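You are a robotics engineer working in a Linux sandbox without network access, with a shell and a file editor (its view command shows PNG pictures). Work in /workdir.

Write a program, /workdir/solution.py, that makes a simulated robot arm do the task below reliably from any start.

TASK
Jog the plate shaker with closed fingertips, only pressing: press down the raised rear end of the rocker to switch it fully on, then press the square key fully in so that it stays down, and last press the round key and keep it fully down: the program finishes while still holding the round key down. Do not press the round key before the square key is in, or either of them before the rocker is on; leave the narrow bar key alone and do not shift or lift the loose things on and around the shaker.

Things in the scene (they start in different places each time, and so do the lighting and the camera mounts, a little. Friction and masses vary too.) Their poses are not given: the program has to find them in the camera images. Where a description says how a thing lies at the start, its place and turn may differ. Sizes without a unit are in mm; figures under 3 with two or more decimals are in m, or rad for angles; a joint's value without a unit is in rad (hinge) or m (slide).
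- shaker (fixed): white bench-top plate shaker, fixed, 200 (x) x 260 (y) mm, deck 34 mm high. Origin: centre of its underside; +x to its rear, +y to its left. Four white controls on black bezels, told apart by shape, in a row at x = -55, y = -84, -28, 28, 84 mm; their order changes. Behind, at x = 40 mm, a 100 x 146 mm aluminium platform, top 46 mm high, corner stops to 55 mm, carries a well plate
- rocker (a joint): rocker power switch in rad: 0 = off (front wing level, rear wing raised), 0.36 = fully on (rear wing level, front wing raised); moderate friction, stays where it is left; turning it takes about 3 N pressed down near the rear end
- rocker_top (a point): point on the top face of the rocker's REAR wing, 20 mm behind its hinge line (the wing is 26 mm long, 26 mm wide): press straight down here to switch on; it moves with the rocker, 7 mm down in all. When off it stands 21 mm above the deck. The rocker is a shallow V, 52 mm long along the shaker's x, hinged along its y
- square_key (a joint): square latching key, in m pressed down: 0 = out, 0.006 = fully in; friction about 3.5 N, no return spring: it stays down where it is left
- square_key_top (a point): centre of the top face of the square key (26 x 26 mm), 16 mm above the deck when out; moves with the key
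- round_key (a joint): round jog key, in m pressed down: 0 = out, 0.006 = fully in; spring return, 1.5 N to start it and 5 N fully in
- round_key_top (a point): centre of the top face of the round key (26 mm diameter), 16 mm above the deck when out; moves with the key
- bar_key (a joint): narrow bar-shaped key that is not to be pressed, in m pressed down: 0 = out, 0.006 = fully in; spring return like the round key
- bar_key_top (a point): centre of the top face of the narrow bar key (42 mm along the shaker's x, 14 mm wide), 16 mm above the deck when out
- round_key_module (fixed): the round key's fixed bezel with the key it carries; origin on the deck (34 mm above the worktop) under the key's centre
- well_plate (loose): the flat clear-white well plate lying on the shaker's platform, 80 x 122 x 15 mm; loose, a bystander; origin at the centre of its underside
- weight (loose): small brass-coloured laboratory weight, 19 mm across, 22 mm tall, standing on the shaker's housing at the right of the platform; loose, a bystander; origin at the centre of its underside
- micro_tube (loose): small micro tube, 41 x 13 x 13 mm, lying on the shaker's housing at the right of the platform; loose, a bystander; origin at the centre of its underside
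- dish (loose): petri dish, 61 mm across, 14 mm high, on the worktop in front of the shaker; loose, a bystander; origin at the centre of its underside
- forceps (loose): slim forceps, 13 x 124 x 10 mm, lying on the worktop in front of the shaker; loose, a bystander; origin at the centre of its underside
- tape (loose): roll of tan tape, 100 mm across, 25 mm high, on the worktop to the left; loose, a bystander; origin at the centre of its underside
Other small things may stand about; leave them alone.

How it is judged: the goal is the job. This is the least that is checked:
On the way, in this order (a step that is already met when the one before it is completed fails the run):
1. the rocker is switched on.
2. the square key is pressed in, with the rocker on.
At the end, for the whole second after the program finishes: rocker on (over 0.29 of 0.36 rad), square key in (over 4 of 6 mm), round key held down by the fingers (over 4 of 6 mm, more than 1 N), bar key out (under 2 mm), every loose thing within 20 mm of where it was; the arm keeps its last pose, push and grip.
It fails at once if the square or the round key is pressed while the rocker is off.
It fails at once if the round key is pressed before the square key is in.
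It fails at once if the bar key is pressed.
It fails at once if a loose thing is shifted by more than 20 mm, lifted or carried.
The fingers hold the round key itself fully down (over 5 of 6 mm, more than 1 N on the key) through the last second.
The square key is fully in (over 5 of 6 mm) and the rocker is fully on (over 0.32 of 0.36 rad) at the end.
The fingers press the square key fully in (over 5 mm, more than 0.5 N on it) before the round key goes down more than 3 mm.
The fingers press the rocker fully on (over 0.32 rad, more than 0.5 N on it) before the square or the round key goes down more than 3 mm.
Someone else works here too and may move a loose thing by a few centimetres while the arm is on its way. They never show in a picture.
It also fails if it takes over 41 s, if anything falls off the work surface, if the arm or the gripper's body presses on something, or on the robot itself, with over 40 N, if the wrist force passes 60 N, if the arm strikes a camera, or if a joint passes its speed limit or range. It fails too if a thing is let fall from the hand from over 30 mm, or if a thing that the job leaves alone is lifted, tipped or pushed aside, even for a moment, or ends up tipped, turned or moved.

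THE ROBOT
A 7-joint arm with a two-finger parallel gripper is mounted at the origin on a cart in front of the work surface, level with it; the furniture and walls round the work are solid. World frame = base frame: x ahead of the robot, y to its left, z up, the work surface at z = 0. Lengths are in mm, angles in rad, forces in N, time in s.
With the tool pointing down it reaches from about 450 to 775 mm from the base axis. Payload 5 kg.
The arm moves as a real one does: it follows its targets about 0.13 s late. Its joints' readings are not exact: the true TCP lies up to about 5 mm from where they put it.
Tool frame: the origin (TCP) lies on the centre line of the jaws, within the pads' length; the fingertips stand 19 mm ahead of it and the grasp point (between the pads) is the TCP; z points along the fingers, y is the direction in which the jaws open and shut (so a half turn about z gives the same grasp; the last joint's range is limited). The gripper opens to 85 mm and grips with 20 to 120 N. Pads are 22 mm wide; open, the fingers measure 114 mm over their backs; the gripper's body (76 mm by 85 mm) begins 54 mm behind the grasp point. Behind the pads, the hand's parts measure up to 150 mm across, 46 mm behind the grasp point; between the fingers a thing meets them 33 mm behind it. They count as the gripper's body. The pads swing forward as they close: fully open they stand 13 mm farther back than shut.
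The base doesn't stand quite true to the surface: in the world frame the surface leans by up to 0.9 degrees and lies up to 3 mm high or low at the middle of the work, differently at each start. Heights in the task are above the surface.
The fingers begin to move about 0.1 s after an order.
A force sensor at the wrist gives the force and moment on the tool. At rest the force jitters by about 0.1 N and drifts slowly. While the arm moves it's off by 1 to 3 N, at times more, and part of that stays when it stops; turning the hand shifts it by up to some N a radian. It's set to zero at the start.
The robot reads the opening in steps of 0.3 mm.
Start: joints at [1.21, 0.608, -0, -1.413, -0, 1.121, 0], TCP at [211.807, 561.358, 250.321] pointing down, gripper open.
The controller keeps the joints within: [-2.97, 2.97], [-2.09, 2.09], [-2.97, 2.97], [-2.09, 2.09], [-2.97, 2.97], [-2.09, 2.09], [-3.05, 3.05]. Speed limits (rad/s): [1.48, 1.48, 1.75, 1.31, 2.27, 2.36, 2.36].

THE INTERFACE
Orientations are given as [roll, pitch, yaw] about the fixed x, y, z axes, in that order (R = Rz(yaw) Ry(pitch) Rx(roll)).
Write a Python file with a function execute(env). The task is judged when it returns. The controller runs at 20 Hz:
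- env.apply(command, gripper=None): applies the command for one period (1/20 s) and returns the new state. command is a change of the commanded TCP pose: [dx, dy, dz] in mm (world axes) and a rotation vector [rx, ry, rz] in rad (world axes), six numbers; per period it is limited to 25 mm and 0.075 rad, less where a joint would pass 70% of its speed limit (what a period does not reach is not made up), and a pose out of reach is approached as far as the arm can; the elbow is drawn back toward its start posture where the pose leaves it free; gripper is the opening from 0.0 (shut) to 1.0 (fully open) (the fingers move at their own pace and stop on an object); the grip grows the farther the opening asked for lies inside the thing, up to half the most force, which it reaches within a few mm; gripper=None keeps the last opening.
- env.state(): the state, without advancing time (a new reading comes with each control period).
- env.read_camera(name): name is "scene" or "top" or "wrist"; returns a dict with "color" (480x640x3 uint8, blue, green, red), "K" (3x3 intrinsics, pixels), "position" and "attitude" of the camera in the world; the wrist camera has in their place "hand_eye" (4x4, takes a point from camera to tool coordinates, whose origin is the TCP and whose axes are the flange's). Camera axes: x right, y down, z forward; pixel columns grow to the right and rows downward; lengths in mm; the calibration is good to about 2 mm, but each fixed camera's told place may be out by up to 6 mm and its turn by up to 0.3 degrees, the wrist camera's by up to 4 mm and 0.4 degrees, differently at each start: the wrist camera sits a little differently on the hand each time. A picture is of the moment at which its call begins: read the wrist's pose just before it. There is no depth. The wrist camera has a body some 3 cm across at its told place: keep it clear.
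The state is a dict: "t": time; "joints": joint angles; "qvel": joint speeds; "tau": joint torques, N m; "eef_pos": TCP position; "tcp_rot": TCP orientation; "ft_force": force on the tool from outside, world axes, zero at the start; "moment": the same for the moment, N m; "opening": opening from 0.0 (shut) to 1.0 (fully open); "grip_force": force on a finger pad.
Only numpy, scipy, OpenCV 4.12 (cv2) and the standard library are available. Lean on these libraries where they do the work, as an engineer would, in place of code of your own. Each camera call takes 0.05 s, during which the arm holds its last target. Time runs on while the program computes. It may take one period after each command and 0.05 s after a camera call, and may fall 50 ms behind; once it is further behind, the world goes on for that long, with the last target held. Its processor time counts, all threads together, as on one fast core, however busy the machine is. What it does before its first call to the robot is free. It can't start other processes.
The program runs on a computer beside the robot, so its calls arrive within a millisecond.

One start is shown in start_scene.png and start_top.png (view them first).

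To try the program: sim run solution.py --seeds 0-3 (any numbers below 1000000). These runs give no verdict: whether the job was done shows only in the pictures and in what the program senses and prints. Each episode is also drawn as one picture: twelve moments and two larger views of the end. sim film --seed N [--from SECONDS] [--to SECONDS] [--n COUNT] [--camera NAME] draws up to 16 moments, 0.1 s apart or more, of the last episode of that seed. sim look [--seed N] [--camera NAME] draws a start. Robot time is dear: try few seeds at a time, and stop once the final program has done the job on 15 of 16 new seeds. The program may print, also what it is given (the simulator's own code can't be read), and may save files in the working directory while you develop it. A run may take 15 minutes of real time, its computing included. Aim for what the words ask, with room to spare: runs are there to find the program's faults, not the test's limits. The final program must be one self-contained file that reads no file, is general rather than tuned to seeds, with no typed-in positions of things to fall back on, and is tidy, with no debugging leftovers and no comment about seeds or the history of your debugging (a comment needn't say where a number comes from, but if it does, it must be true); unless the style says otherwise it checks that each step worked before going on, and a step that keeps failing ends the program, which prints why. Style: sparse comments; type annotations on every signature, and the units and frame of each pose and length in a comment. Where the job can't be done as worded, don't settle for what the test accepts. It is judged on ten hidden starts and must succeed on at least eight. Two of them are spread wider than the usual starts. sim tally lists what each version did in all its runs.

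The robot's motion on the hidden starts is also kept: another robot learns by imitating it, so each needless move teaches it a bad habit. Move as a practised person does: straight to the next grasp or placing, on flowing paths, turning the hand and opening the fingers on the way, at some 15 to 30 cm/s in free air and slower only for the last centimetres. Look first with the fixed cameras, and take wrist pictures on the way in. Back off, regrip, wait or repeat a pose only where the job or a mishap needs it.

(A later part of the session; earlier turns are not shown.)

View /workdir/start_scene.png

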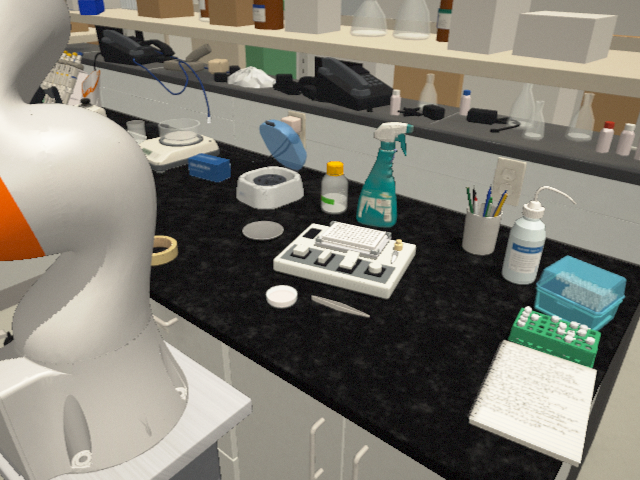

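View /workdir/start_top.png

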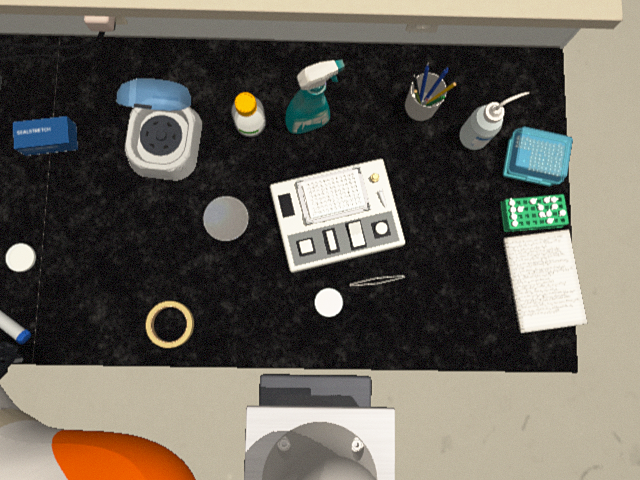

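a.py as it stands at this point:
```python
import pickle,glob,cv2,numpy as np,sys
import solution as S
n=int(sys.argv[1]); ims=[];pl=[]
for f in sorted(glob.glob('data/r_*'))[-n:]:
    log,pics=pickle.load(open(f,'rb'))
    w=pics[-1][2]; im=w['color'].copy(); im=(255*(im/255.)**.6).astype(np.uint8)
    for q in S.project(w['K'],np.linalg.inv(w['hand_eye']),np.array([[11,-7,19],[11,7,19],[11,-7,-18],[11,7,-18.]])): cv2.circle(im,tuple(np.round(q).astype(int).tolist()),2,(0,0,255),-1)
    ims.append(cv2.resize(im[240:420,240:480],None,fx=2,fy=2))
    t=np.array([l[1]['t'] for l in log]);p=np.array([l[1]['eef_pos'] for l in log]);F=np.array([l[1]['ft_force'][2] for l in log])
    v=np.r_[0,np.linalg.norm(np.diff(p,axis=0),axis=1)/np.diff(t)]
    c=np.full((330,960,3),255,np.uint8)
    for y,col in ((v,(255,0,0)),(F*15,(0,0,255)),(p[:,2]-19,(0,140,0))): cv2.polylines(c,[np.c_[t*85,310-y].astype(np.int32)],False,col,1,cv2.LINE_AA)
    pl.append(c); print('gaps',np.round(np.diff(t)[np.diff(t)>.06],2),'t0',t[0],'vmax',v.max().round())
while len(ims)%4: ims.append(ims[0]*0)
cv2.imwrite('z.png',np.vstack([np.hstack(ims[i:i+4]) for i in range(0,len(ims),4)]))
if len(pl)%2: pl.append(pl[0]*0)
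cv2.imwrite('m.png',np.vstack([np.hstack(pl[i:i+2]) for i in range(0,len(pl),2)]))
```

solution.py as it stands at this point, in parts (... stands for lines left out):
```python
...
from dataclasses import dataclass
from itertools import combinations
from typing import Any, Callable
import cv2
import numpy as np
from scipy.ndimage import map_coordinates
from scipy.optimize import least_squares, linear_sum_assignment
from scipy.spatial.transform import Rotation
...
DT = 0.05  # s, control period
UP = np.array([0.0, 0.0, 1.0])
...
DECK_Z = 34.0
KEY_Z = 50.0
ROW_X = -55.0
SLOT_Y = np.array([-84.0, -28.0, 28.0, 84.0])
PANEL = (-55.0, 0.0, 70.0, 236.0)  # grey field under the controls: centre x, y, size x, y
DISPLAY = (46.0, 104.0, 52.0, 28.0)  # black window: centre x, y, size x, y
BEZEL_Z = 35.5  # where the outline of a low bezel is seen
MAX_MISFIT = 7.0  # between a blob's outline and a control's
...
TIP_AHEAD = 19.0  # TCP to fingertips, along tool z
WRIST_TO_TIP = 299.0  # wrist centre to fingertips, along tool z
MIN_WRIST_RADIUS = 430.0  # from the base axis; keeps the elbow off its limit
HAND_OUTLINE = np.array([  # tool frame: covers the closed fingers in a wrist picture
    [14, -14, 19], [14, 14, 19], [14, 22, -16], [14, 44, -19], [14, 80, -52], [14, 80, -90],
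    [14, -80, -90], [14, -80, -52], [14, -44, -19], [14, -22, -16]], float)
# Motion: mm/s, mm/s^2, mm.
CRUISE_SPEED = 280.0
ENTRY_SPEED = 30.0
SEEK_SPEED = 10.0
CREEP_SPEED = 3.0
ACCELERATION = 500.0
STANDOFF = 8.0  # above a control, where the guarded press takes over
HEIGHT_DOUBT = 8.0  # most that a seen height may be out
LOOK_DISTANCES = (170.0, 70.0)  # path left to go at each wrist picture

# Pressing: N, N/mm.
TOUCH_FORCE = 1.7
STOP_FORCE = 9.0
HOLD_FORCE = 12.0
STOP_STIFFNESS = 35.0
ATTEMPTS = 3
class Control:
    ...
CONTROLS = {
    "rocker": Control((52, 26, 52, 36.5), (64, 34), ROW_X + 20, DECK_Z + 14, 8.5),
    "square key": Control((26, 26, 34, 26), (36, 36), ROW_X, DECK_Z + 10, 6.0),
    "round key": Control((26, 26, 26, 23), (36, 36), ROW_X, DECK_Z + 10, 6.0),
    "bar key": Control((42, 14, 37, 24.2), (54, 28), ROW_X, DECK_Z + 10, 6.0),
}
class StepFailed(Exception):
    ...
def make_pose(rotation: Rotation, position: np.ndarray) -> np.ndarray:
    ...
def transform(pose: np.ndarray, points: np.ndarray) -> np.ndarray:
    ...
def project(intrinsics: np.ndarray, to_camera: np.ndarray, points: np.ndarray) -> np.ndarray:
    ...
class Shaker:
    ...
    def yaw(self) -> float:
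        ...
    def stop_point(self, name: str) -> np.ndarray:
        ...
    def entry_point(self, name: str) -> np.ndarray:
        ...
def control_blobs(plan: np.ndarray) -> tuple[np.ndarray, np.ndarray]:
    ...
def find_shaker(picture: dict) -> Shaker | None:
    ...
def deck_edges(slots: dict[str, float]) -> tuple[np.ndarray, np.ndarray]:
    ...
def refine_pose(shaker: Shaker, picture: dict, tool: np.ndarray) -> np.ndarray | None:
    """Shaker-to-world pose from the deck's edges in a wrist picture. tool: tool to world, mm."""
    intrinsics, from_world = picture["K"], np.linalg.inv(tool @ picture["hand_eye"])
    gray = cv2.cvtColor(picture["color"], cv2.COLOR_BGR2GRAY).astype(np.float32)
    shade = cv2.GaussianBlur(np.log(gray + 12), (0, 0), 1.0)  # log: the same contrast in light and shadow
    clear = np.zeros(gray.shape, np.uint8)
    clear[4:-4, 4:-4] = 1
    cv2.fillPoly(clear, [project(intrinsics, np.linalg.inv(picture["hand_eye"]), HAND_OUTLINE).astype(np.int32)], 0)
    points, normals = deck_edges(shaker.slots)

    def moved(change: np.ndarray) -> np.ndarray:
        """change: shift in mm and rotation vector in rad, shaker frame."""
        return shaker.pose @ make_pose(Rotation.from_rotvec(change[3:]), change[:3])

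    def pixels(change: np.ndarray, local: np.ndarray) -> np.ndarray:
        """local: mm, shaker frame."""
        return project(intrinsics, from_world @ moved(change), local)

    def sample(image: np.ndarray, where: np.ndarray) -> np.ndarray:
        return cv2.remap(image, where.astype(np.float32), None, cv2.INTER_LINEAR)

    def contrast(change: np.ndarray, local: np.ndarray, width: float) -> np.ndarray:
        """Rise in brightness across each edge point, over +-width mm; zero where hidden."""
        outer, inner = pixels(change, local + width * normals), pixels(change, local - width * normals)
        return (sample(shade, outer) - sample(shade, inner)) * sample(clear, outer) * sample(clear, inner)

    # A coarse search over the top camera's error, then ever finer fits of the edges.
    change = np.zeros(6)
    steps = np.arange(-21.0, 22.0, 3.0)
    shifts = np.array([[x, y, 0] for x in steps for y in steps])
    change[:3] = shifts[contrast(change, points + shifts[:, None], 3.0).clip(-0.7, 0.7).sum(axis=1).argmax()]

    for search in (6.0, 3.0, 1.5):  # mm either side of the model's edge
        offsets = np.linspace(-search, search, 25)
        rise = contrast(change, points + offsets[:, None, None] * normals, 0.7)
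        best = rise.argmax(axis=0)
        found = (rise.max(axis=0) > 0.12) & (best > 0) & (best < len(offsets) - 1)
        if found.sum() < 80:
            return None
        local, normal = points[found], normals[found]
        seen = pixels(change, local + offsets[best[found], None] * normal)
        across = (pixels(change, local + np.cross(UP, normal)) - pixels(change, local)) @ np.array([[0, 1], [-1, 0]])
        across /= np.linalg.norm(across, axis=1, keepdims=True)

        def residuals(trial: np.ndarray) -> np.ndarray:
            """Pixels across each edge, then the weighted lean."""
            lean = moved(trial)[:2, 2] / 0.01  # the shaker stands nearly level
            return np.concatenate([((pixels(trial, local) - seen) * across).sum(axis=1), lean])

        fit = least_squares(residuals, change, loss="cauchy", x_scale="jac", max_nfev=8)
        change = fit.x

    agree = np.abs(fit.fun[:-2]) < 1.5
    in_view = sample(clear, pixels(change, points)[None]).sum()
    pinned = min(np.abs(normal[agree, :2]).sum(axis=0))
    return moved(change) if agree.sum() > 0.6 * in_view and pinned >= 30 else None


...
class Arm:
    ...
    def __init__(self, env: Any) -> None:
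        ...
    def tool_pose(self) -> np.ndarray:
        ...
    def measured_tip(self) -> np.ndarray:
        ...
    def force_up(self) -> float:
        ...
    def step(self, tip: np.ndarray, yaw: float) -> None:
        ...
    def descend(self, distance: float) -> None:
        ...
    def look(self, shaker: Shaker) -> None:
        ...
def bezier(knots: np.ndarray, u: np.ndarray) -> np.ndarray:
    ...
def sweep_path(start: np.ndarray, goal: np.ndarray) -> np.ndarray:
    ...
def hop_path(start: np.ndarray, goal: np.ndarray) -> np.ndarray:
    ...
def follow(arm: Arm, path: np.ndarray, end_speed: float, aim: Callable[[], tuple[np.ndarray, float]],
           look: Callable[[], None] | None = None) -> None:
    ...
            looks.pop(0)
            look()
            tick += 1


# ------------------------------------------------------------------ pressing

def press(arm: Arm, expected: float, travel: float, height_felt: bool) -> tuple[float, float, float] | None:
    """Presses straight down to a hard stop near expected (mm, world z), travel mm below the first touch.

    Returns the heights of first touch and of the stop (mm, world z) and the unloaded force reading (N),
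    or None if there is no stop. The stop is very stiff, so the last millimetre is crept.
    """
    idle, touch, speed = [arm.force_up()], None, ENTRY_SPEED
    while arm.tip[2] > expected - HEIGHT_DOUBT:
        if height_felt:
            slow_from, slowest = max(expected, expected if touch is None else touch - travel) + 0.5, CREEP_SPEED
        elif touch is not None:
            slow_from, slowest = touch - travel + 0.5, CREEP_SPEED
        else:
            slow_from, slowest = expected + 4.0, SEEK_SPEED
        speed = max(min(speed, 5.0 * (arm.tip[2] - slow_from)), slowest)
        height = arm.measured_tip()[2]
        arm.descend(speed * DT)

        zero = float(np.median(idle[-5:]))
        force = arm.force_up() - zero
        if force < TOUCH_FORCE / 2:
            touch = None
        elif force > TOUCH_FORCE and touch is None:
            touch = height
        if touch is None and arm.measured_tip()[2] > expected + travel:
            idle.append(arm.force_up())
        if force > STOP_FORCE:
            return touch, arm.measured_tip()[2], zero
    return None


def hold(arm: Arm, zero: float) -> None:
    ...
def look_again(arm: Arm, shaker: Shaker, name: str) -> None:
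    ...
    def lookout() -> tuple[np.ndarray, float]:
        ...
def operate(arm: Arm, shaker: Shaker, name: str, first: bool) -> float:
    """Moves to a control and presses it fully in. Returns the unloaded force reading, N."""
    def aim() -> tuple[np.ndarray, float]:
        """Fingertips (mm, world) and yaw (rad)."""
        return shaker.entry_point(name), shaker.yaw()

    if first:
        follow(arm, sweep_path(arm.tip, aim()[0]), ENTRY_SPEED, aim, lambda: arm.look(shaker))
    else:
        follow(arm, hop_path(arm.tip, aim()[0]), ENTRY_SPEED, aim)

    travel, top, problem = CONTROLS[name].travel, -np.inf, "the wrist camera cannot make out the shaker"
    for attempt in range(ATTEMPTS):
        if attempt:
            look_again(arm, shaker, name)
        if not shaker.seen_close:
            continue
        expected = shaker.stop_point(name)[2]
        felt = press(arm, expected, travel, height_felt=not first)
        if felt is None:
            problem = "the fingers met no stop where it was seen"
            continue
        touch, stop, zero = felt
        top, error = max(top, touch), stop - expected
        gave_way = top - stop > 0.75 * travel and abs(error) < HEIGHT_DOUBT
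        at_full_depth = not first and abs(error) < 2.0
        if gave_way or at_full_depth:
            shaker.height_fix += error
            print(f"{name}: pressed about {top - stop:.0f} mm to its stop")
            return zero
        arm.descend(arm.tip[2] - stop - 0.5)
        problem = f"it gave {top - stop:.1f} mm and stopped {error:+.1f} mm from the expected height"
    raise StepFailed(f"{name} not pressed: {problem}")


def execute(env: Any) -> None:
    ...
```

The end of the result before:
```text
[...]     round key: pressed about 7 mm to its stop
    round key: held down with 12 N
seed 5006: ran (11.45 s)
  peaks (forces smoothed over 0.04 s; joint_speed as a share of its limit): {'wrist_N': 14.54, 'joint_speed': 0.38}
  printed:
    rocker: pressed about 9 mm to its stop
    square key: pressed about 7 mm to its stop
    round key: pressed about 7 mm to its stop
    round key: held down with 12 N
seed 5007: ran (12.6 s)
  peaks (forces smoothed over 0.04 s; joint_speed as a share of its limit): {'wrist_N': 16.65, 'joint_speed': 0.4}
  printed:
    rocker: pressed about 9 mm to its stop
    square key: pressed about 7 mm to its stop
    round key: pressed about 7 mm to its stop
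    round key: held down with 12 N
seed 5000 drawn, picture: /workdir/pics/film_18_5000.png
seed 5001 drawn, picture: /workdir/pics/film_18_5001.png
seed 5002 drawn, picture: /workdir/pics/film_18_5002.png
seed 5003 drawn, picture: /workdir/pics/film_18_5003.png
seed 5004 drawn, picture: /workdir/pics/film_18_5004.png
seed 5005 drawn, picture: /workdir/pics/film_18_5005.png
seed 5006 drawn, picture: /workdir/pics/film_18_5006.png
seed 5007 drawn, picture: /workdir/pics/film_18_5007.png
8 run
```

```bash
cd /workdir; sim run solution.py --seeds 5008-5015 | grep -v drawn; python3 - <<'E'
import cv2,glob,numpy as np
ims=[cv2.imread(glob.glob(f'pics/film_*_{s}.png')[0]) for s in range(5000,5016)]
g=lambda L:np.vstack([np.hstack(L[i:i+4]) for i in range(0,16,4)])
cv2.imwrite('m.png',g([cv2.resize(i[675:,:600],(480,360),interpolation=cv2.INTER_AREA) for i in ims]))
cv2.imwrite('z.png',g([cv2.resize(np.hstack([i[60:190,130:270],i[510:640,1030:1170]]),(480,223),interpolation=cv2.INTER_CUBIC) for i in ims]))
E
sim tally
```

View /workdir/m.png

View /workdir/z.png

```text
seed 5008: ran (11.35 s)
  peaks (forces smoothed over 0.04 s; joint_speed as a share of its limit): {'wrist_N': 13.14, 'joint_speed': 0.37}
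  printed:
    rocker: pressed about 9 mm to its stop
    square key: pressed about 6 mm to its stop
    round key: pressed about 6 mm to its stop
    round key: held down with 10 N
seed 5009: ran (12.0 s)
  peaks (forces smoothed over 0.04 s; joint_speed as a share of its limit): {'wrist_N': 14.41, 'joint_speed': 0.37}
  printed:
    rocker: pressed about 9 mm to its stop
    square key: pressed about 7 mm to its stop
    round key: pressed about 5 mm to its stop
    round key: held down with 11 N
seed 5010: ran (12.7 s)
  peaks (forces smoothed over 0.04 s; joint_speed as a share of its limit): {'wrist_N': 14.59, 'joint_speed': 0.37}
  printed:
    rocker: pressed about 9 mm to its stop
    square key: pressed about 7 mm to its stop
    round key: pressed about 7 mm to its stop
    round key: held down with 11 N
seed 5011: ran (14.25 s)
  peaks (forces smoothed over 0.04 s; joint_speed as a share of its limit): {'wrist_N': 26.2, 'joint_speed': 0.39}
  printed:
    rocker: pressed about 10 mm to its stop
    square key: pressed about 8 mm to its stop
    round key: pressed about 7 mm to its stop
    round key: held down with 12 N
seed 5012: ran (10.6 s)
  peaks (forces smoothed over 0.04 s; joint_speed as a share of its limit): {'wrist_N': 14.24, 'joint_speed': 0.39}
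  printed:
    rocker: pressed about 9 mm to its stop
    square key: pressed about 7 mm to its stop
    round key: pressed about 5 mm to its stop
    round key: held down with 11 N
seed 5013: ran (11.75 s)
  peaks (forces smoothed over 0.04 s; joint_speed as a share of its limit): {'wrist_N': 13.76, 'joint_speed': 0.39}
  printed:
    rocker: pressed about 9 mm to its stop
    square key: pressed about 6 mm to its stop
    round key: pressed about 5 mm to its stop
    round key: held down with 11 N
seed 5014: ran (10.15 s)
  peaks (forces smoothed over 0.04 s; joint_speed as a share of its limit): {'wrist_N': 15.58, 'joint_speed': 0.35}
  printed:
    rocker: pressed about 8 mm to its stop
    square key: pressed about 7 mm to its stop
    round key: pressed about 6 mm to its stop
    round key: held down with 12 N
seed 5015: ran (12.4 s)
  peaks (forces smoothed over 0.04 s; joint_speed as a share of its limit): {'wrist_N': 13.96, 'joint_speed': 0.37}
  printed:
    rocker: pressed about 9 mm to its stop
    square key: pressed about 7 mm to its stop
    round key: pressed about 6 mm to its stop
    round key: held down with 11 N
8 run
version 1, probe.py: 1 runs, on seeds 0; peak wrist force 0 N, highest fall 0 mm, largest shift of a thing to be left alone 0 mm
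version 2, probe2.py: 1 runs, on seeds 0; peak wrist force 54 N, highest fall 0 mm, largest shift of a thing to be left alone 0 mm
version 3, dev.py: 2 runs, on seeds 1-2; peak wrist force 14 N, highest fall 0 mm, largest shift of a thing to be left alone 0 mm
version 4, dev.py: 5 runs, on seeds 31,80,111,115,135; peak wrist force 16 N, highest fall 0 mm, largest shift of a thing to be left alone 0 mm
version 5, dev.py: 1 runs, on seeds 118; peak wrist force 14 N, highest fall 0 mm, largest shift of a thing to be left alone 0 mm
version 6, solution.py as it stands: 16 runs, on seeds 5000-5015; peak wrist force 26 N, highest fall 0 mm, largest shift of a thing to be left alone 0 mm
```

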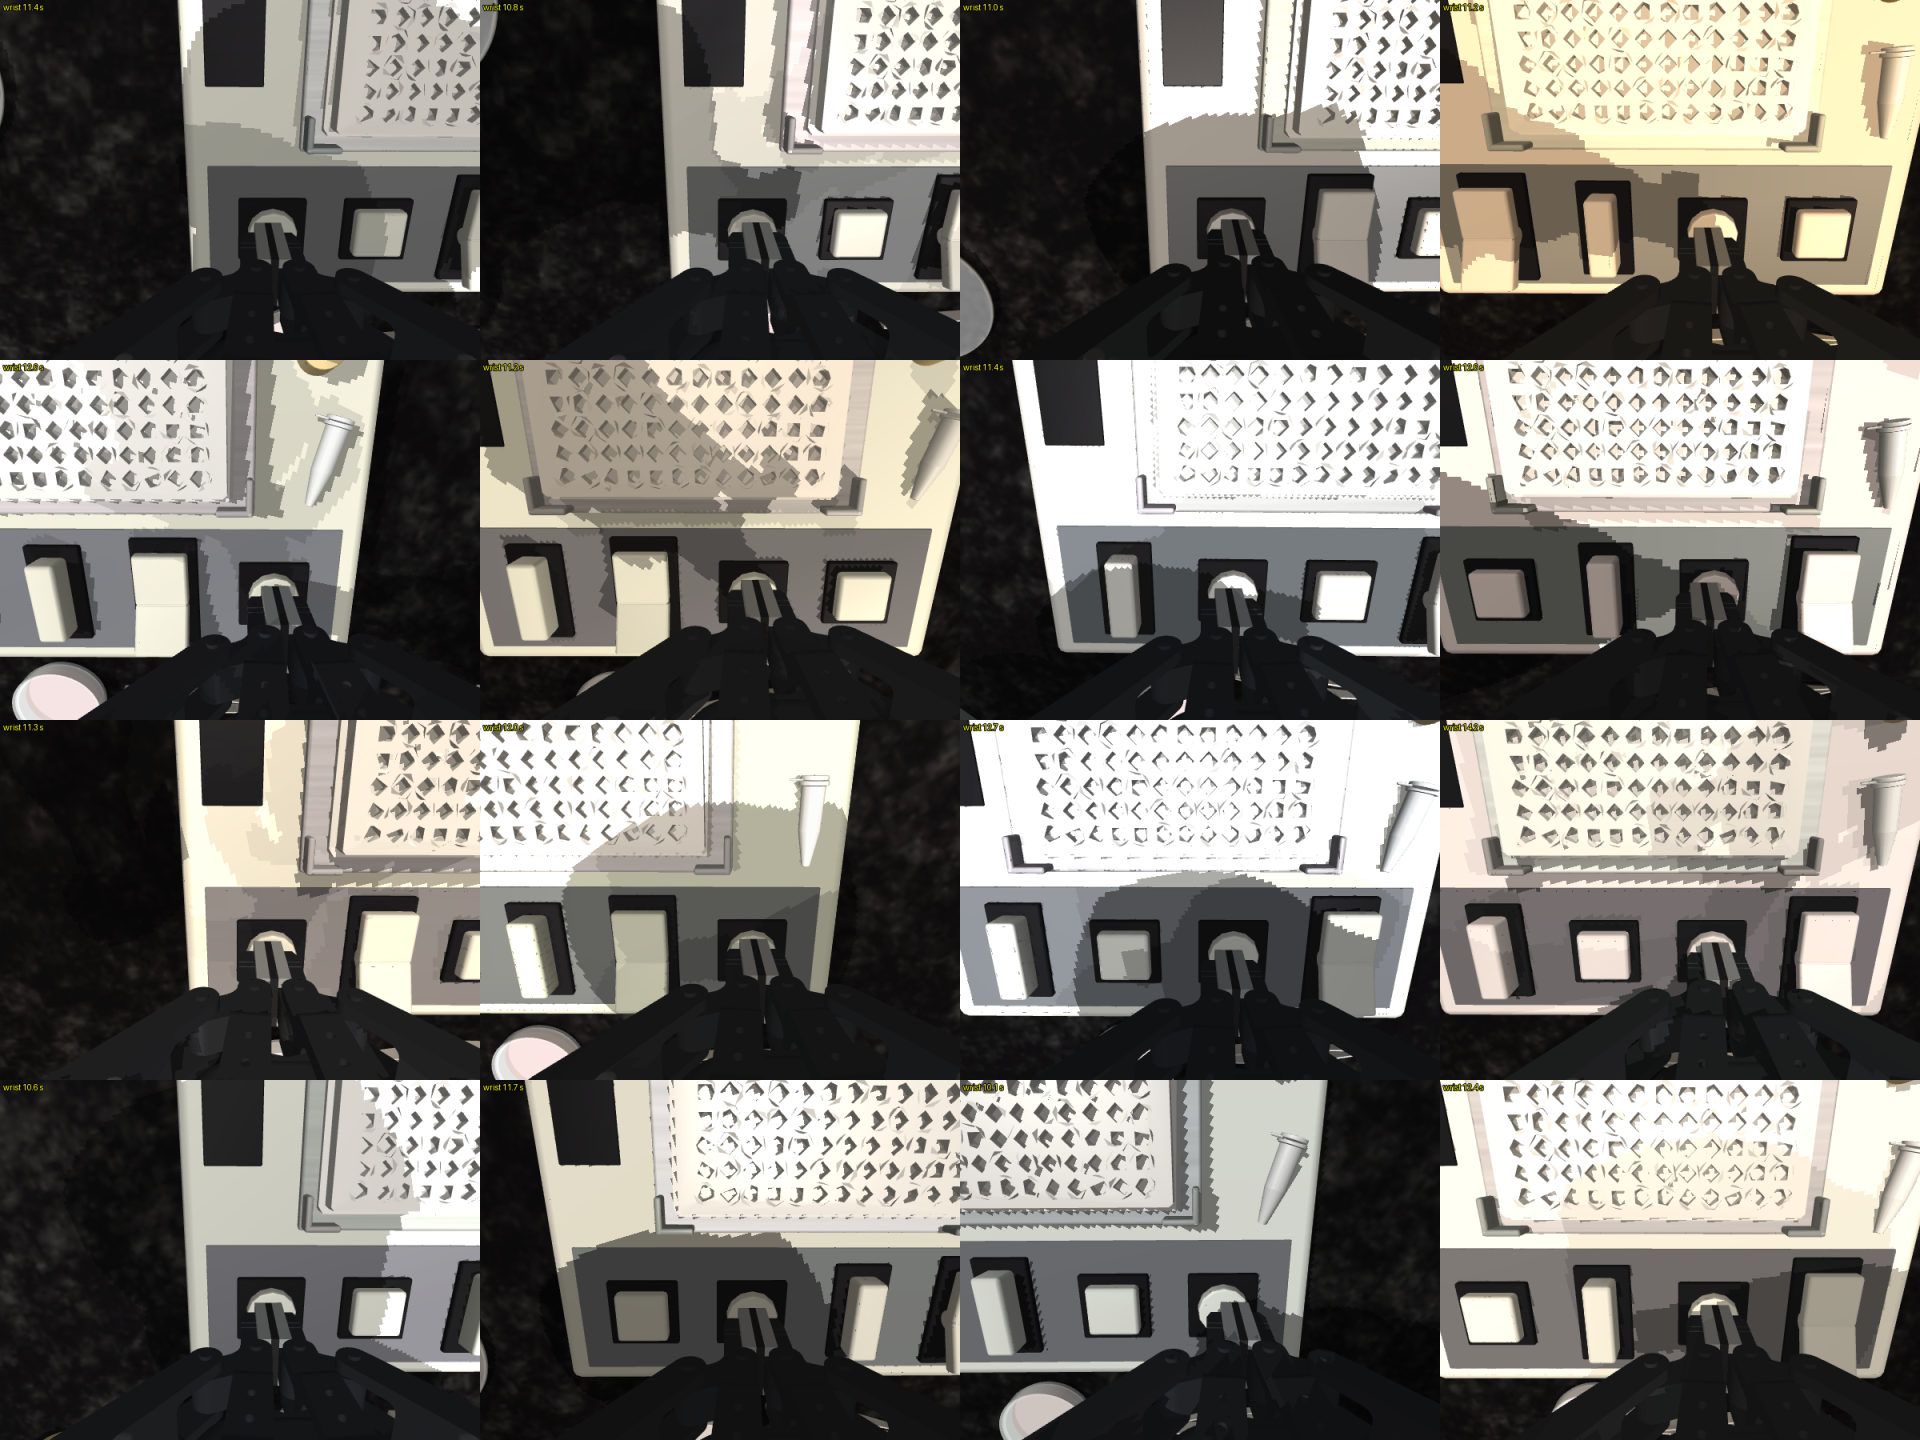

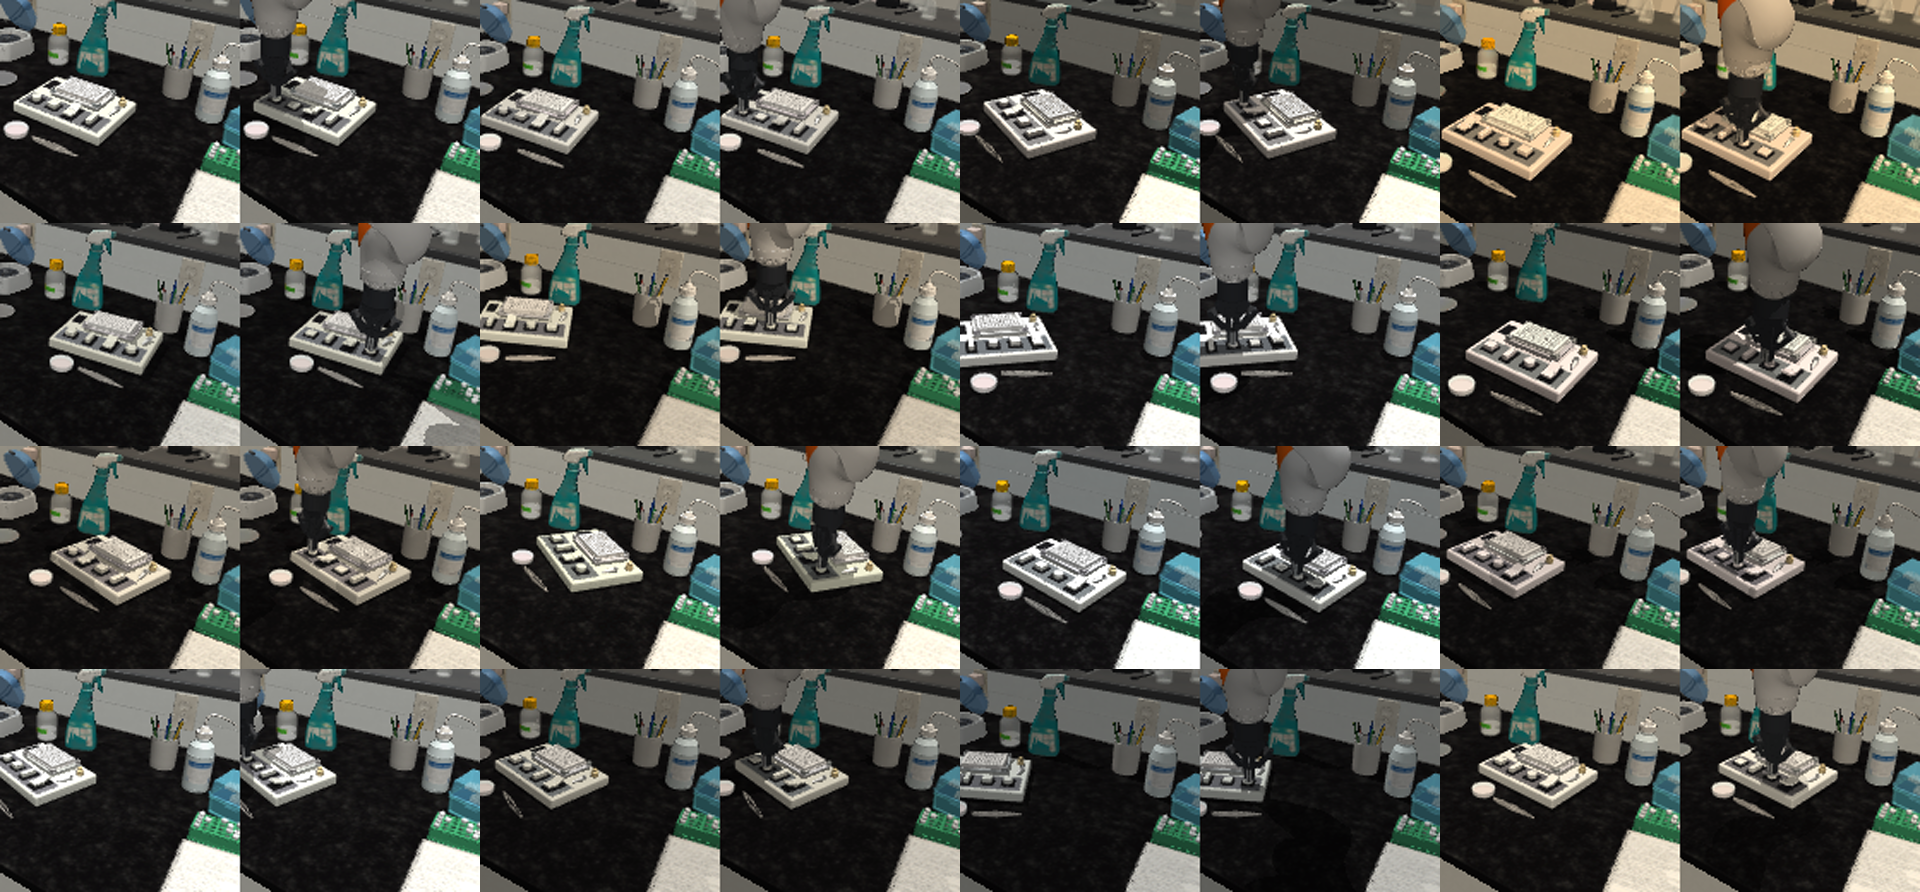

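```bash
cd /workdir; sed 's/^    return moved(change) if agree/    print("  agree %.2f pinned %d" % (agree.sum()\/in_view, pinned))\n&/' solution.py | cat - tail.py > dev.py; sim run dev.py --seeds 5011; python3 a.py 1; python3 - <<'E'
import pickle,glob,numpy as np
log,_=pickle.load(open(sorted(glob.glob('/workdir/data/r_*'))[-1],'rb'))
for c,s in log:
    if s['eef_pos'][2]<95 and s['t']<7.5: print(round(s['t'],2),round(c[2],2),round(s['eef_pos'][2]-19,1),np.round(s['ft_force'],1))
E
```

View /workdir/m.png

```text
seed 5011: ran (15.5 s)
  peaks (forces smoothed over 0.04 s; joint_speed as a share of its limit): {'wrist_N': 37.39, 'joint_speed': 0.39}
  printed:
      agree 0.66 pinned 58
      look z 189 [-3.5 -2.3 -4.9]
      agree 0.67 pinned 56
      look z 150 [-0.1  1.2 -1.5]
      t 5.25 touch 59.9 stop 49.6 stop-expected +8.0 zero 0.2 F 13.0 xyerr [ 0.4 -0.1]
      agree 0.84 pinned 73
      look z 142 [3.  3.5 8.9]
      t 8.05 touch 50.3 stop 49.5 stop-expected -1.0 zero 0.4 F 26.1 xyerr [ 0. -0.]
    rocker: pressed about 10 mm to its stop
      t 10.55 touch 52.1 stop 44.9 stop-expected -0.1 zero 0.4 F 11.6 xyerr [ 0.1 -0. ]
    square key: pressed about 7 mm to its stop
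      t 12.80 touch 52.1 stop 45.2 stop-expected +0.2 zero 0.4 F 13.6 xyerr [ 0.1 -0. ]
    round key: pressed about 7 mm to its stop
    round key: held down with 12 N
    end t 13.15 F [-4.   0.8 12.1] maxjoint [1.21 0.77 0.25 1.78 0.19 1.12 0.27]
    last second Fz [12.1 12.1 12.  11.9 11.9]
seed 5011 drawn, picture: /workdir/pics/film_27_5011.png
1 run
gaps [0.1 0.1 0.1] t0 0.1 vmax 299.0
3.7 -3.5 71.7 [-2.  -0.4  0.1]
3.75 -2.3 66.7 [-0.8  0.1  0.4]
3.8 -1.5 62.8 [-0.7  0.7  0.2]
3.85 -1.5 59.9 [-1.2  1.1 -0.7]
3.9 -1.5 57.7 [-0.7  1.2  4.5]
3.95 -0.43 56.1 [3.7 1.5 4.2]
4.0 -0.32 54.8 [3.3 0.9 4. ]
4.05 -0.24 54.0 [2.3 0.6 3.5]
4.1 -0.18 53.4 [2.  0.7 3. ]
4.15 -0.15 53.0 [2.3 0.4 3. ]
4.2 -0.15 52.8 [2.  0.7 2.8]
4.25 -0.15 52.6 [1.7 0.7 3. ]
4.3 -0.15 52.4 [1.9 0.6 2.8]
4.35 -0.15 52.2 [1.8 0.3 2.9]
4.4 -0.15 52.1 [1.7 0.5 3.1]
4.45 -0.15 51.9 [1.4 0.6 3. ]
4.5 -0.15 51.8 [1.7 0.4 2.9]
4.55 -0.15 51.6 [1.9 0.4 2.8]
4.6 -0.15 51.5 [1.9 0.4 2.6]
4.65 -0.15 51.3 [1.6 0.5 2.9]
4.7 -0.15 51.2 [1.7 0.5 3. ]
4.75 -0.15 51.0 [1.7 0.3 2.8]
4.8 -0.15 50.9 [1.6 0.3 2.9]
4.85 -0.15 50.7 [1.6 0.2 2.8]
4.9 -0.15 50.6 [ 1.8 -0.1  2.9]
4.95 -0.15 50.4 [1.4 0.1 3. ]
5.0 -0.15 50.3 [1.8 0.1 2.9]
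5.05 -0.15 50.1 [ 1.6 -0.   2.9]
5.1 -0.15 50.0 [ 1.7 -0.1  3.1]
5.15 -0.15 49.8 [1.9 0.2 3.1]
5.2 -0.15 49.7 [0.9 0.5 8.2]
5.25 -0.15 49.6 [-0.2  0.8 13. ]
5.3 1.15 49.6 [-1.1  0.9 15.8]
5.35 0.69 49.8 [1.1 0.1 3. ]
5.4 1.75 50.1 [-1.5  0.7 -0.1]
5.45 3.04 51.0 [-1.6  0.8 -0. ]
5.5 4.27 52.7 [-1.7  0.4  0.1]
5.55 5.48 55.4 [-0.9  0.6 -0.2]
5.6 6.7 59.3 [-0.9  0.7 -0.8]
5.65 7.92 64.4 [-0.9  1.2 -1.1]
5.7 9.13 70.6 [-1.9  0.7 -0.8]
6.8 -2.11 75.2 [-1.4  1.  -0.2]
6.85 -1.5 71.5 [-0.6  1.1 -0.3]
6.9 -1.5 68.7 [-1.1  0.7 -0.4]
6.95 -1.5 66.6 [-1.2  0.7 -0.2]
7.0 -1.5 64.8 [-1.1  1.1  0.2]
7.05 -1.5 63.2 [-0.8  0.9  0.4]
7.1 -1.25 61.6 [-1.4  0.8  0.8]
7.15 -0.94 60.2 [-1.3  0.9  0.4]
7.2 -0.7 58.9 [-1.3  0.6 -0.1]
7.25 -0.53 57.9 [-1.4  0.9  0.2]
7.3 -0.5 57.1 [-1.7  1.   0.1]
7.35 -0.5 56.4 [-1.5  0.9  0.1]
7.4 -0.5 55.9 [-1.4  0.6  0.4]
7.45 -0.5 55.3 [-1.4  0.6  0.3]
```

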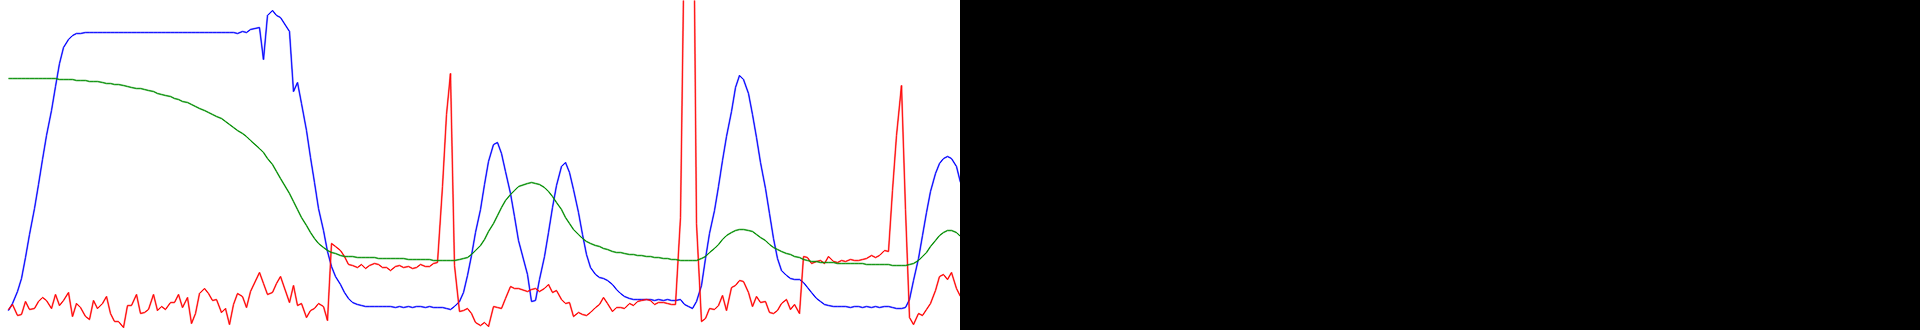

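```bash
cd /workdir; cp solution.py old.py; python3 - <<'E'
s=open('solution.py').read()
a=s.index('    def contrast('); b=s.index('        best = rise.argmax')
s=s[:a]+'''    def contrast(change: np.ndarray, local: np.ndarray, reach: np.ndarray) -> np.ndarray:
        """Rise in brightness from local - reach to local + reach (mm, shaker frame); zero where hidden."""
        outer, inner = pixels(change, local + reach), pixels(change, local - reach)
        return (sample(shade, outer) - sample(shade, inner)) * sample(clear, outer) * sample(clear, inner)

    # A coarse search over the top camera's error, then ever finer fits of the edges.
    change = np.zeros(6)
    steps = np.arange(-21.0, 22.0, 3.0)
    shifts = np.array([[x, y, z] for x in steps for y in steps for z in (-8, 0, 8)])
    rise = contrast(change, points[::3] + shifts[:, None], 2.5 * normals[::3])
    change[:3] = shifts[rise.clip(-0.7, 0.7).sum(axis=1).argmax()]

    for search in (6.0, 4.0, 2.5, 1.5):  # mm either side of the model's edge
        offsets = np.linspace(-search, search, 25)
        rise = contrast(change, points + offsets[:, None, None] * normals, 0.7 * normals)
'''+s[b:]
s=s.replace('loss="cauchy", x_scale="jac", max_nfev=8','loss="cauchy", f_scale=search / 1.5, x_scale="jac", max_nfev=6')
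s=s.replace("agree.sum() > 0.6 * in_view","agree.sum() > 0.72 * in_view")
open('solution.py','w').write(s)
E
cat > st.py <<'E'
import pickle,glob,time,numpy as np,importlib,sys
from scipy.spatial.transform import Rotation as Ro
def load(n):
    import types; m=types.ModuleType(n); sys.modules[n]=m
    exec(open(n+'.py').read().replace("    return moved(change) if agree","    AG.append(agree.sum()/in_view)\n    return moved(change) if agree")+"\nAG=[]",m.__dict__); return m
N,O=load('solution'),load('old')
cases=[]
for f in sorted(glob.glob('data/r_*')):
    log,pics=pickle.load(open(f,'rb')); sh=N.find_shaker(pics[0][2])
    for n,s,p in pics[1:-1]:
        T=N.make_pose(Ro.from_euler('xyz',s['tcp_rot']),s['eef_pos'])
        P=N.refine_pose(sh,p,T); print(f[-10:-4],round(N.AG[-1],2),None if P is None else N.Shaker(P,sh.slots).stop_point('rocker').round(1))
        if P is not None: cases.append((N.Shaker(P,sh.slots),p,T))
for M in (O,N):
    rng=np.random.default_rng(0); E=[];ts=[];ag=[]
    for sh,p,T in cases:
        for k in range(25):
            pos=sh.pose[:3,3]+rng.uniform(-1,1,3)*[14,14,10]
            s2=M.Shaker(M.make_pose(Ro.from_euler('z',sh.yaw()+rng.uniform(-.03,.03)),pos),sh.slots)
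            t=time.process_time(); P=M.refine_pose(s2,p,T); ts.append(time.process_time()-t); ag.append(M.AG[-1])
            E.append(np.nan if P is None else np.linalg.norm(M.Shaker(P,sh.slots).stop_point('rocker')-sh.stop_point('rocker')))
    E=np.array(E);ag=np.array(ag);print(M.__name__,len(E),'rejected',np.isnan(E).sum(),'wrong>2mm',(E>2).sum(),'max',np.nanmax(E).round(1),'time',np.mean(ts).round(3),np.max(ts).round(3),'agree good min',ag[E<2].min().round(2),'bad',np.sort(ag[~(E<2)]).round(2)[-8:])
E
OMP_NUM_THREADS=1 OPENBLAS_NUM_THREADS=1 python3 st.py
```

```text
273384 0.9 [476.4  34.   50.8]
273384 0.87 [476.8  34.   51.5]
405611 0.86 [ 471.1 -184.6   45.9]
405611 0.8 [ 471.7 -184.5   45.5]
082935 0.96 [ 476.4 -146.1   45.8]
082935 0.88 [ 477.  -145.4   46.8]
208758 0.96 [ 523.6 -307.8   50.8]
208758 0.86 [ 524.4 -307.9   51.1]
796788 0.88 [568.4 -85.6  52.1]
796788 0.88 [568.3 -85.3  53.4]
762272 0.99 [593.6  21.9  44.3]
762272 0.86 [594.1  21.8  45.1]
449935 0.89 [583.8   8.   43.2]
449935 0.86 [584.    9.   44.7]
802160 0.66 None
802160 0.67 None
802160 0.84 [ 523.6 -133.1   50.5]
old 375 rejected 16 wrong>2mm 1 max 2.8 time 0.04 0.054 agree good min 0.61 bad [0.95 0.96 0.99 0.99 0.99 0.99 0.99  inf]
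solution 375 rejected 0 wrong>2mm 0 max 0.2 time 0.048 0.073 agree good min 0.8 bad []
<string>:250: RuntimeWarning: divide by zero encountered in divide
```

```bash
cd /workdir; cat > q.py <<'E'
import pickle,glob,numpy as np,cv2
from scipy.spatial.transform import Rotation as Ro
exec(open('st.py').read().split('cases=[]')[0])
log,pics=pickle.load(open(sorted(glob.glob('data/r_*'))[-1],'rb')); sh=N.find_shaker(pics[0][2])
T=lambda s:N.make_pose(Ro.from_euler('xyz',s['tcp_rot']),s['eef_pos'])
good=N.refine_pose(sh,pics[3][2],T(pics[3][1]))
d=lambda P:(P[:3,3].round(1),Ro.from_matrix(P[:3,:3]).as_euler('xyz',degrees=True).round(2))
print(d(sh.pose),d(good)); ims=[]
for n,s,p in pics[1:3]:
    bad=O.refine_pose(sh,p,T(s)); print(d(bad))
    P=N.refine_pose(N.Shaker(good,sh.slots),p,T(s)); print(N.AG[-1],P is not None and d(P))
    im=(255*(p['color']/255.)**.7).astype(np.uint8); im=cv2.resize(im,None,fx=1.5,fy=1.5)
    for P,c in ((good,(0,255,0)),(bad,(0,0,255))):
        for q in N.project(p['K'],np.linalg.inv(T(s)@p['hand_eye'])@P,N.deck_edges(sh.slots)[0]): cv2.circle(im,tuple(np.round(q*1.5).astype(int).tolist()),1,c,-1)
    ims.append(im)
cv2.imwrite('z.png',np.hstack(ims))
E
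python3 q.py
```

View /workdir/z.png

```text
(array([569. , -56.3,   0. ]), array([ 0.  ,  0.  , -6.82])) (array([569.4, -54.3,   2.7]), array([-0.16, -0.67, -7.18]))
(array([565.9, -58.5,  -4.4]), array([ 0.61,  0.7 , -7.5 ]))
0.6644295302013423 False
(array([566. , -57.2,  -5.8]), array([ 0.4 ,  0.3 , -7.33]))
0.6666666666666666 False
```

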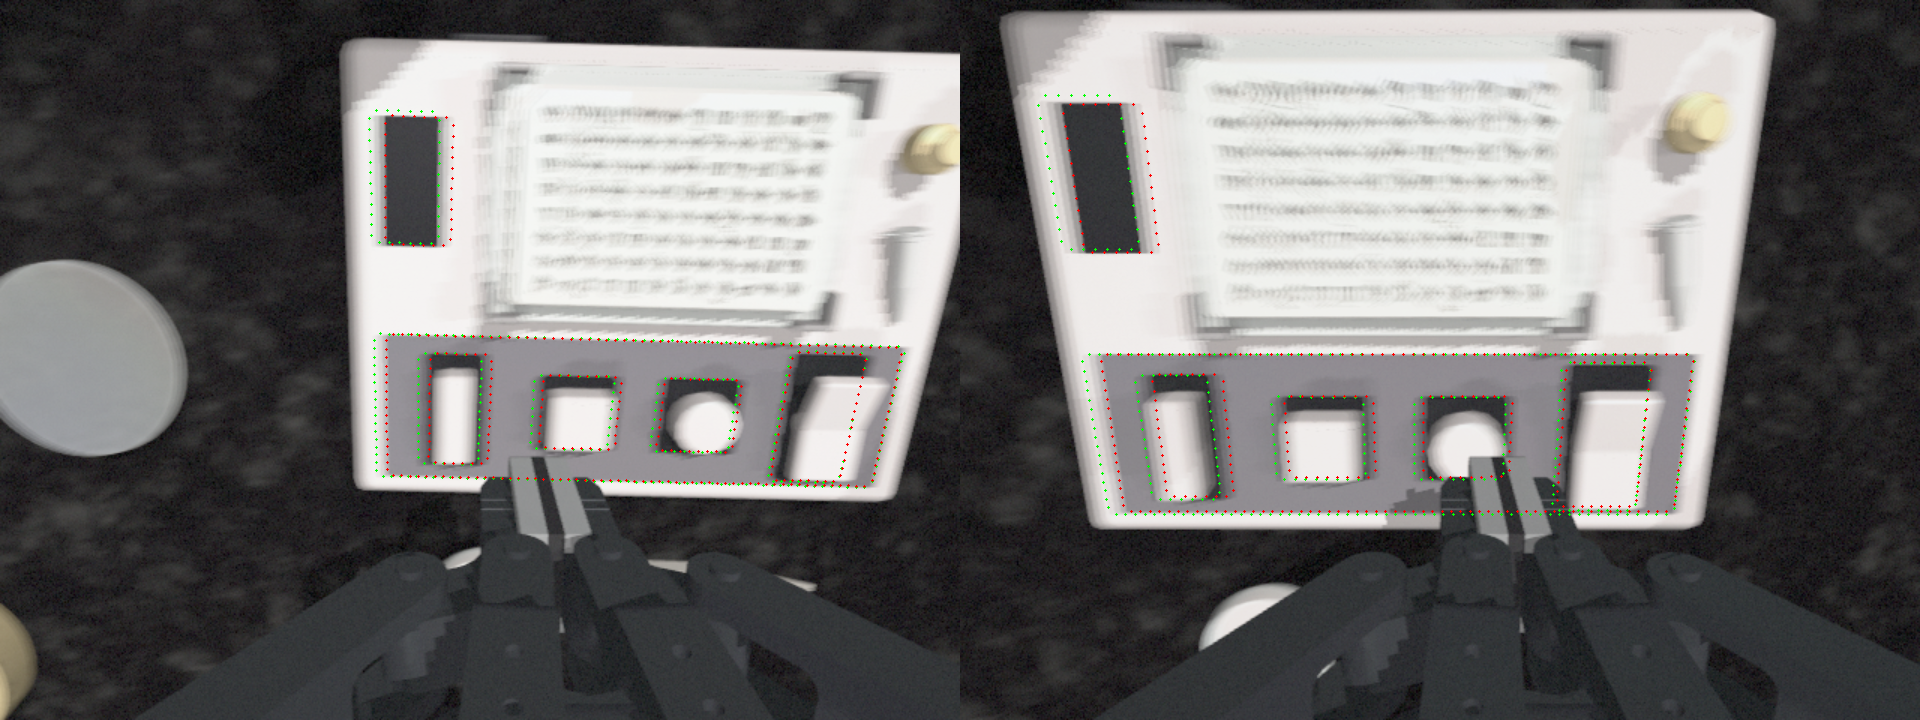

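```bash
cd /workdir; python3 - <<'E'
s=open('solution.py').read()
def R(a,b):
    global s
    assert s.count(a)==1,a
    s=s.replace(a,b)
R('''        """change: shift in mm and rotation vector in rad, shaker frame."""
        return shaker.pose @ make_pose(Rotation.from_rotvec(change[3:]), change[:3])''','''        """change: shift (mm), rotation vector (rad) and swell along x and y (mm), shaker frame."""
        return shaker.pose @ make_pose(Rotation.from_rotvec(change[3:6]), change[:3])

    def swollen(change: np.ndarray) -> np.ndarray:
        """The edge points (mm, shaker frame), allowing for motion blur eating into the dark rectangles."""
        return points + normals * np.append(change[6:], 0.0)''')
R("change = np.zeros(6)","change = np.zeros(8)")
R("rise = contrast(change, points + offsets","rise = contrast(change, swollen(change) + offsets")
R("local, normal = points[found], normals[found]","local, normal = swollen(change)[found], normals[found]")
R('''            """Pixels across each edge, then the weighted lean."""
            lean = moved(trial)[:2, 2] / 0.01  # the shaker stands nearly level
            return np.concatenate([((pixels(trial, local) - seen) * across).sum(axis=1), lean])''','''            """Pixels across each edge, then the weighted lean and swell, which are both small."""
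            misses = ((pixels(trial, swollen(trial)[found]) - seen) * across).sum(axis=1)
            return np.concatenate([misses, moved(trial)[:2, 2] / 0.01, trial[6:] / 2.0])''')
R("fit.fun[:-2]","fit.fun[:-4]")
R("0.72 * in_view","0.65 * in_view")
R("LOOK_DISTANCES = (170.0, 70.0)  # path left to go at each wrist picture","LOOK_DISTANCES = (130.0, 20.0)  # path left to go at each wrist picture; the last is slower, so sharper")
R("HEIGHT_DOUBT = 8.0","HEIGHT_DOUBT = 10.0")
R("travel: float, height_felt: bool)","travel: float, known: float | None)")
R('''    Returns the heights of first touch''','''    known is the stop's height (mm, world z) as an earlier press suggests it, if there was one.
    Returns the heights of first touch''')
R('''        if height_felt:
            slow_from, slowest = max(expected, expected if touch is None else touch - travel) + 0.5, CREEP_SPEED
        elif touch is not None:
            slow_from, slowest = touch - travel + 0.5, CREEP_SPEED
        else:
            slow_from, slowest = expected + 4.0, SEEK_SPEED
''','''        stops = [z for z in (known, None if touch is None else touch - travel) if z is not None]
        slow_from, slowest = (max(stops) + 0.5, CREEP_SPEED) if stops else (expected + 4.0, SEEK_SPEED)
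''')
R('''    for attempt in range(ATTEMPTS):
''','''    known = None if first else shaker.stop_point(name)[2]
    for attempt in range(ATTEMPTS):
''')
R("travel, height_felt=not first)","travel, known)")
R('''        arm.descend(arm.tip[2] - stop - 0.5)
''','''        arm.descend(arm.tip[2] - stop - 0.5)
        known = stop if known is None else max(known, stop)
''')
open('solution.py','w').write(s)
E
OMP_NUM_THREADS=1 OPENBLAS_NUM_THREADS=1 python3 st.py;  awk 'length>120{print FILENAME":"FNR" "length}' solution.py
```

```text
273384 0.9 [476.   33.9  50.8]
273384 0.88 [476.4  33.9  51.5]
405611 0.89 [ 471.3 -184.4   45.8]
405611 0.84 [ 471.9 -184.3   46.1]
082935 0.97 [ 476.3 -146.1   45.7]
082935 0.91 [ 476.6 -145.6   46.9]
208758 1.01 [ 523.2 -307.7   50.7]
208758 0.88 [ 524.  -307.7   51. ]
796788 0.9 [568.1 -85.8  52.3]
796788 0.87 [567.9 -85.5  53.4]
762272 0.99 [593.4  21.7  44.4]
762272 0.88 [593.8  21.4  44.9]
449935 0.89 [583.7   8.   43.3]
449935 0.84 [583.9   8.9  44.9]
802160 0.75 [ 522.5 -135.5   48.1]
802160 0.78 [ 523.7 -134.    51.3]
802160 0.87 [ 523.  -133.    50.5]
old 425 rejected 23 wrong>2mm 45 max 10.8 time 0.043 0.054 agree good min 0.79 bad [0.95 0.99 0.99 0.99 0.99 0.99 0.99 0.99]
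solution 425 rejected 0 wrong>2mm 0 max 0.6 time 0.056 0.076 agree good min 0.74 bad []
```

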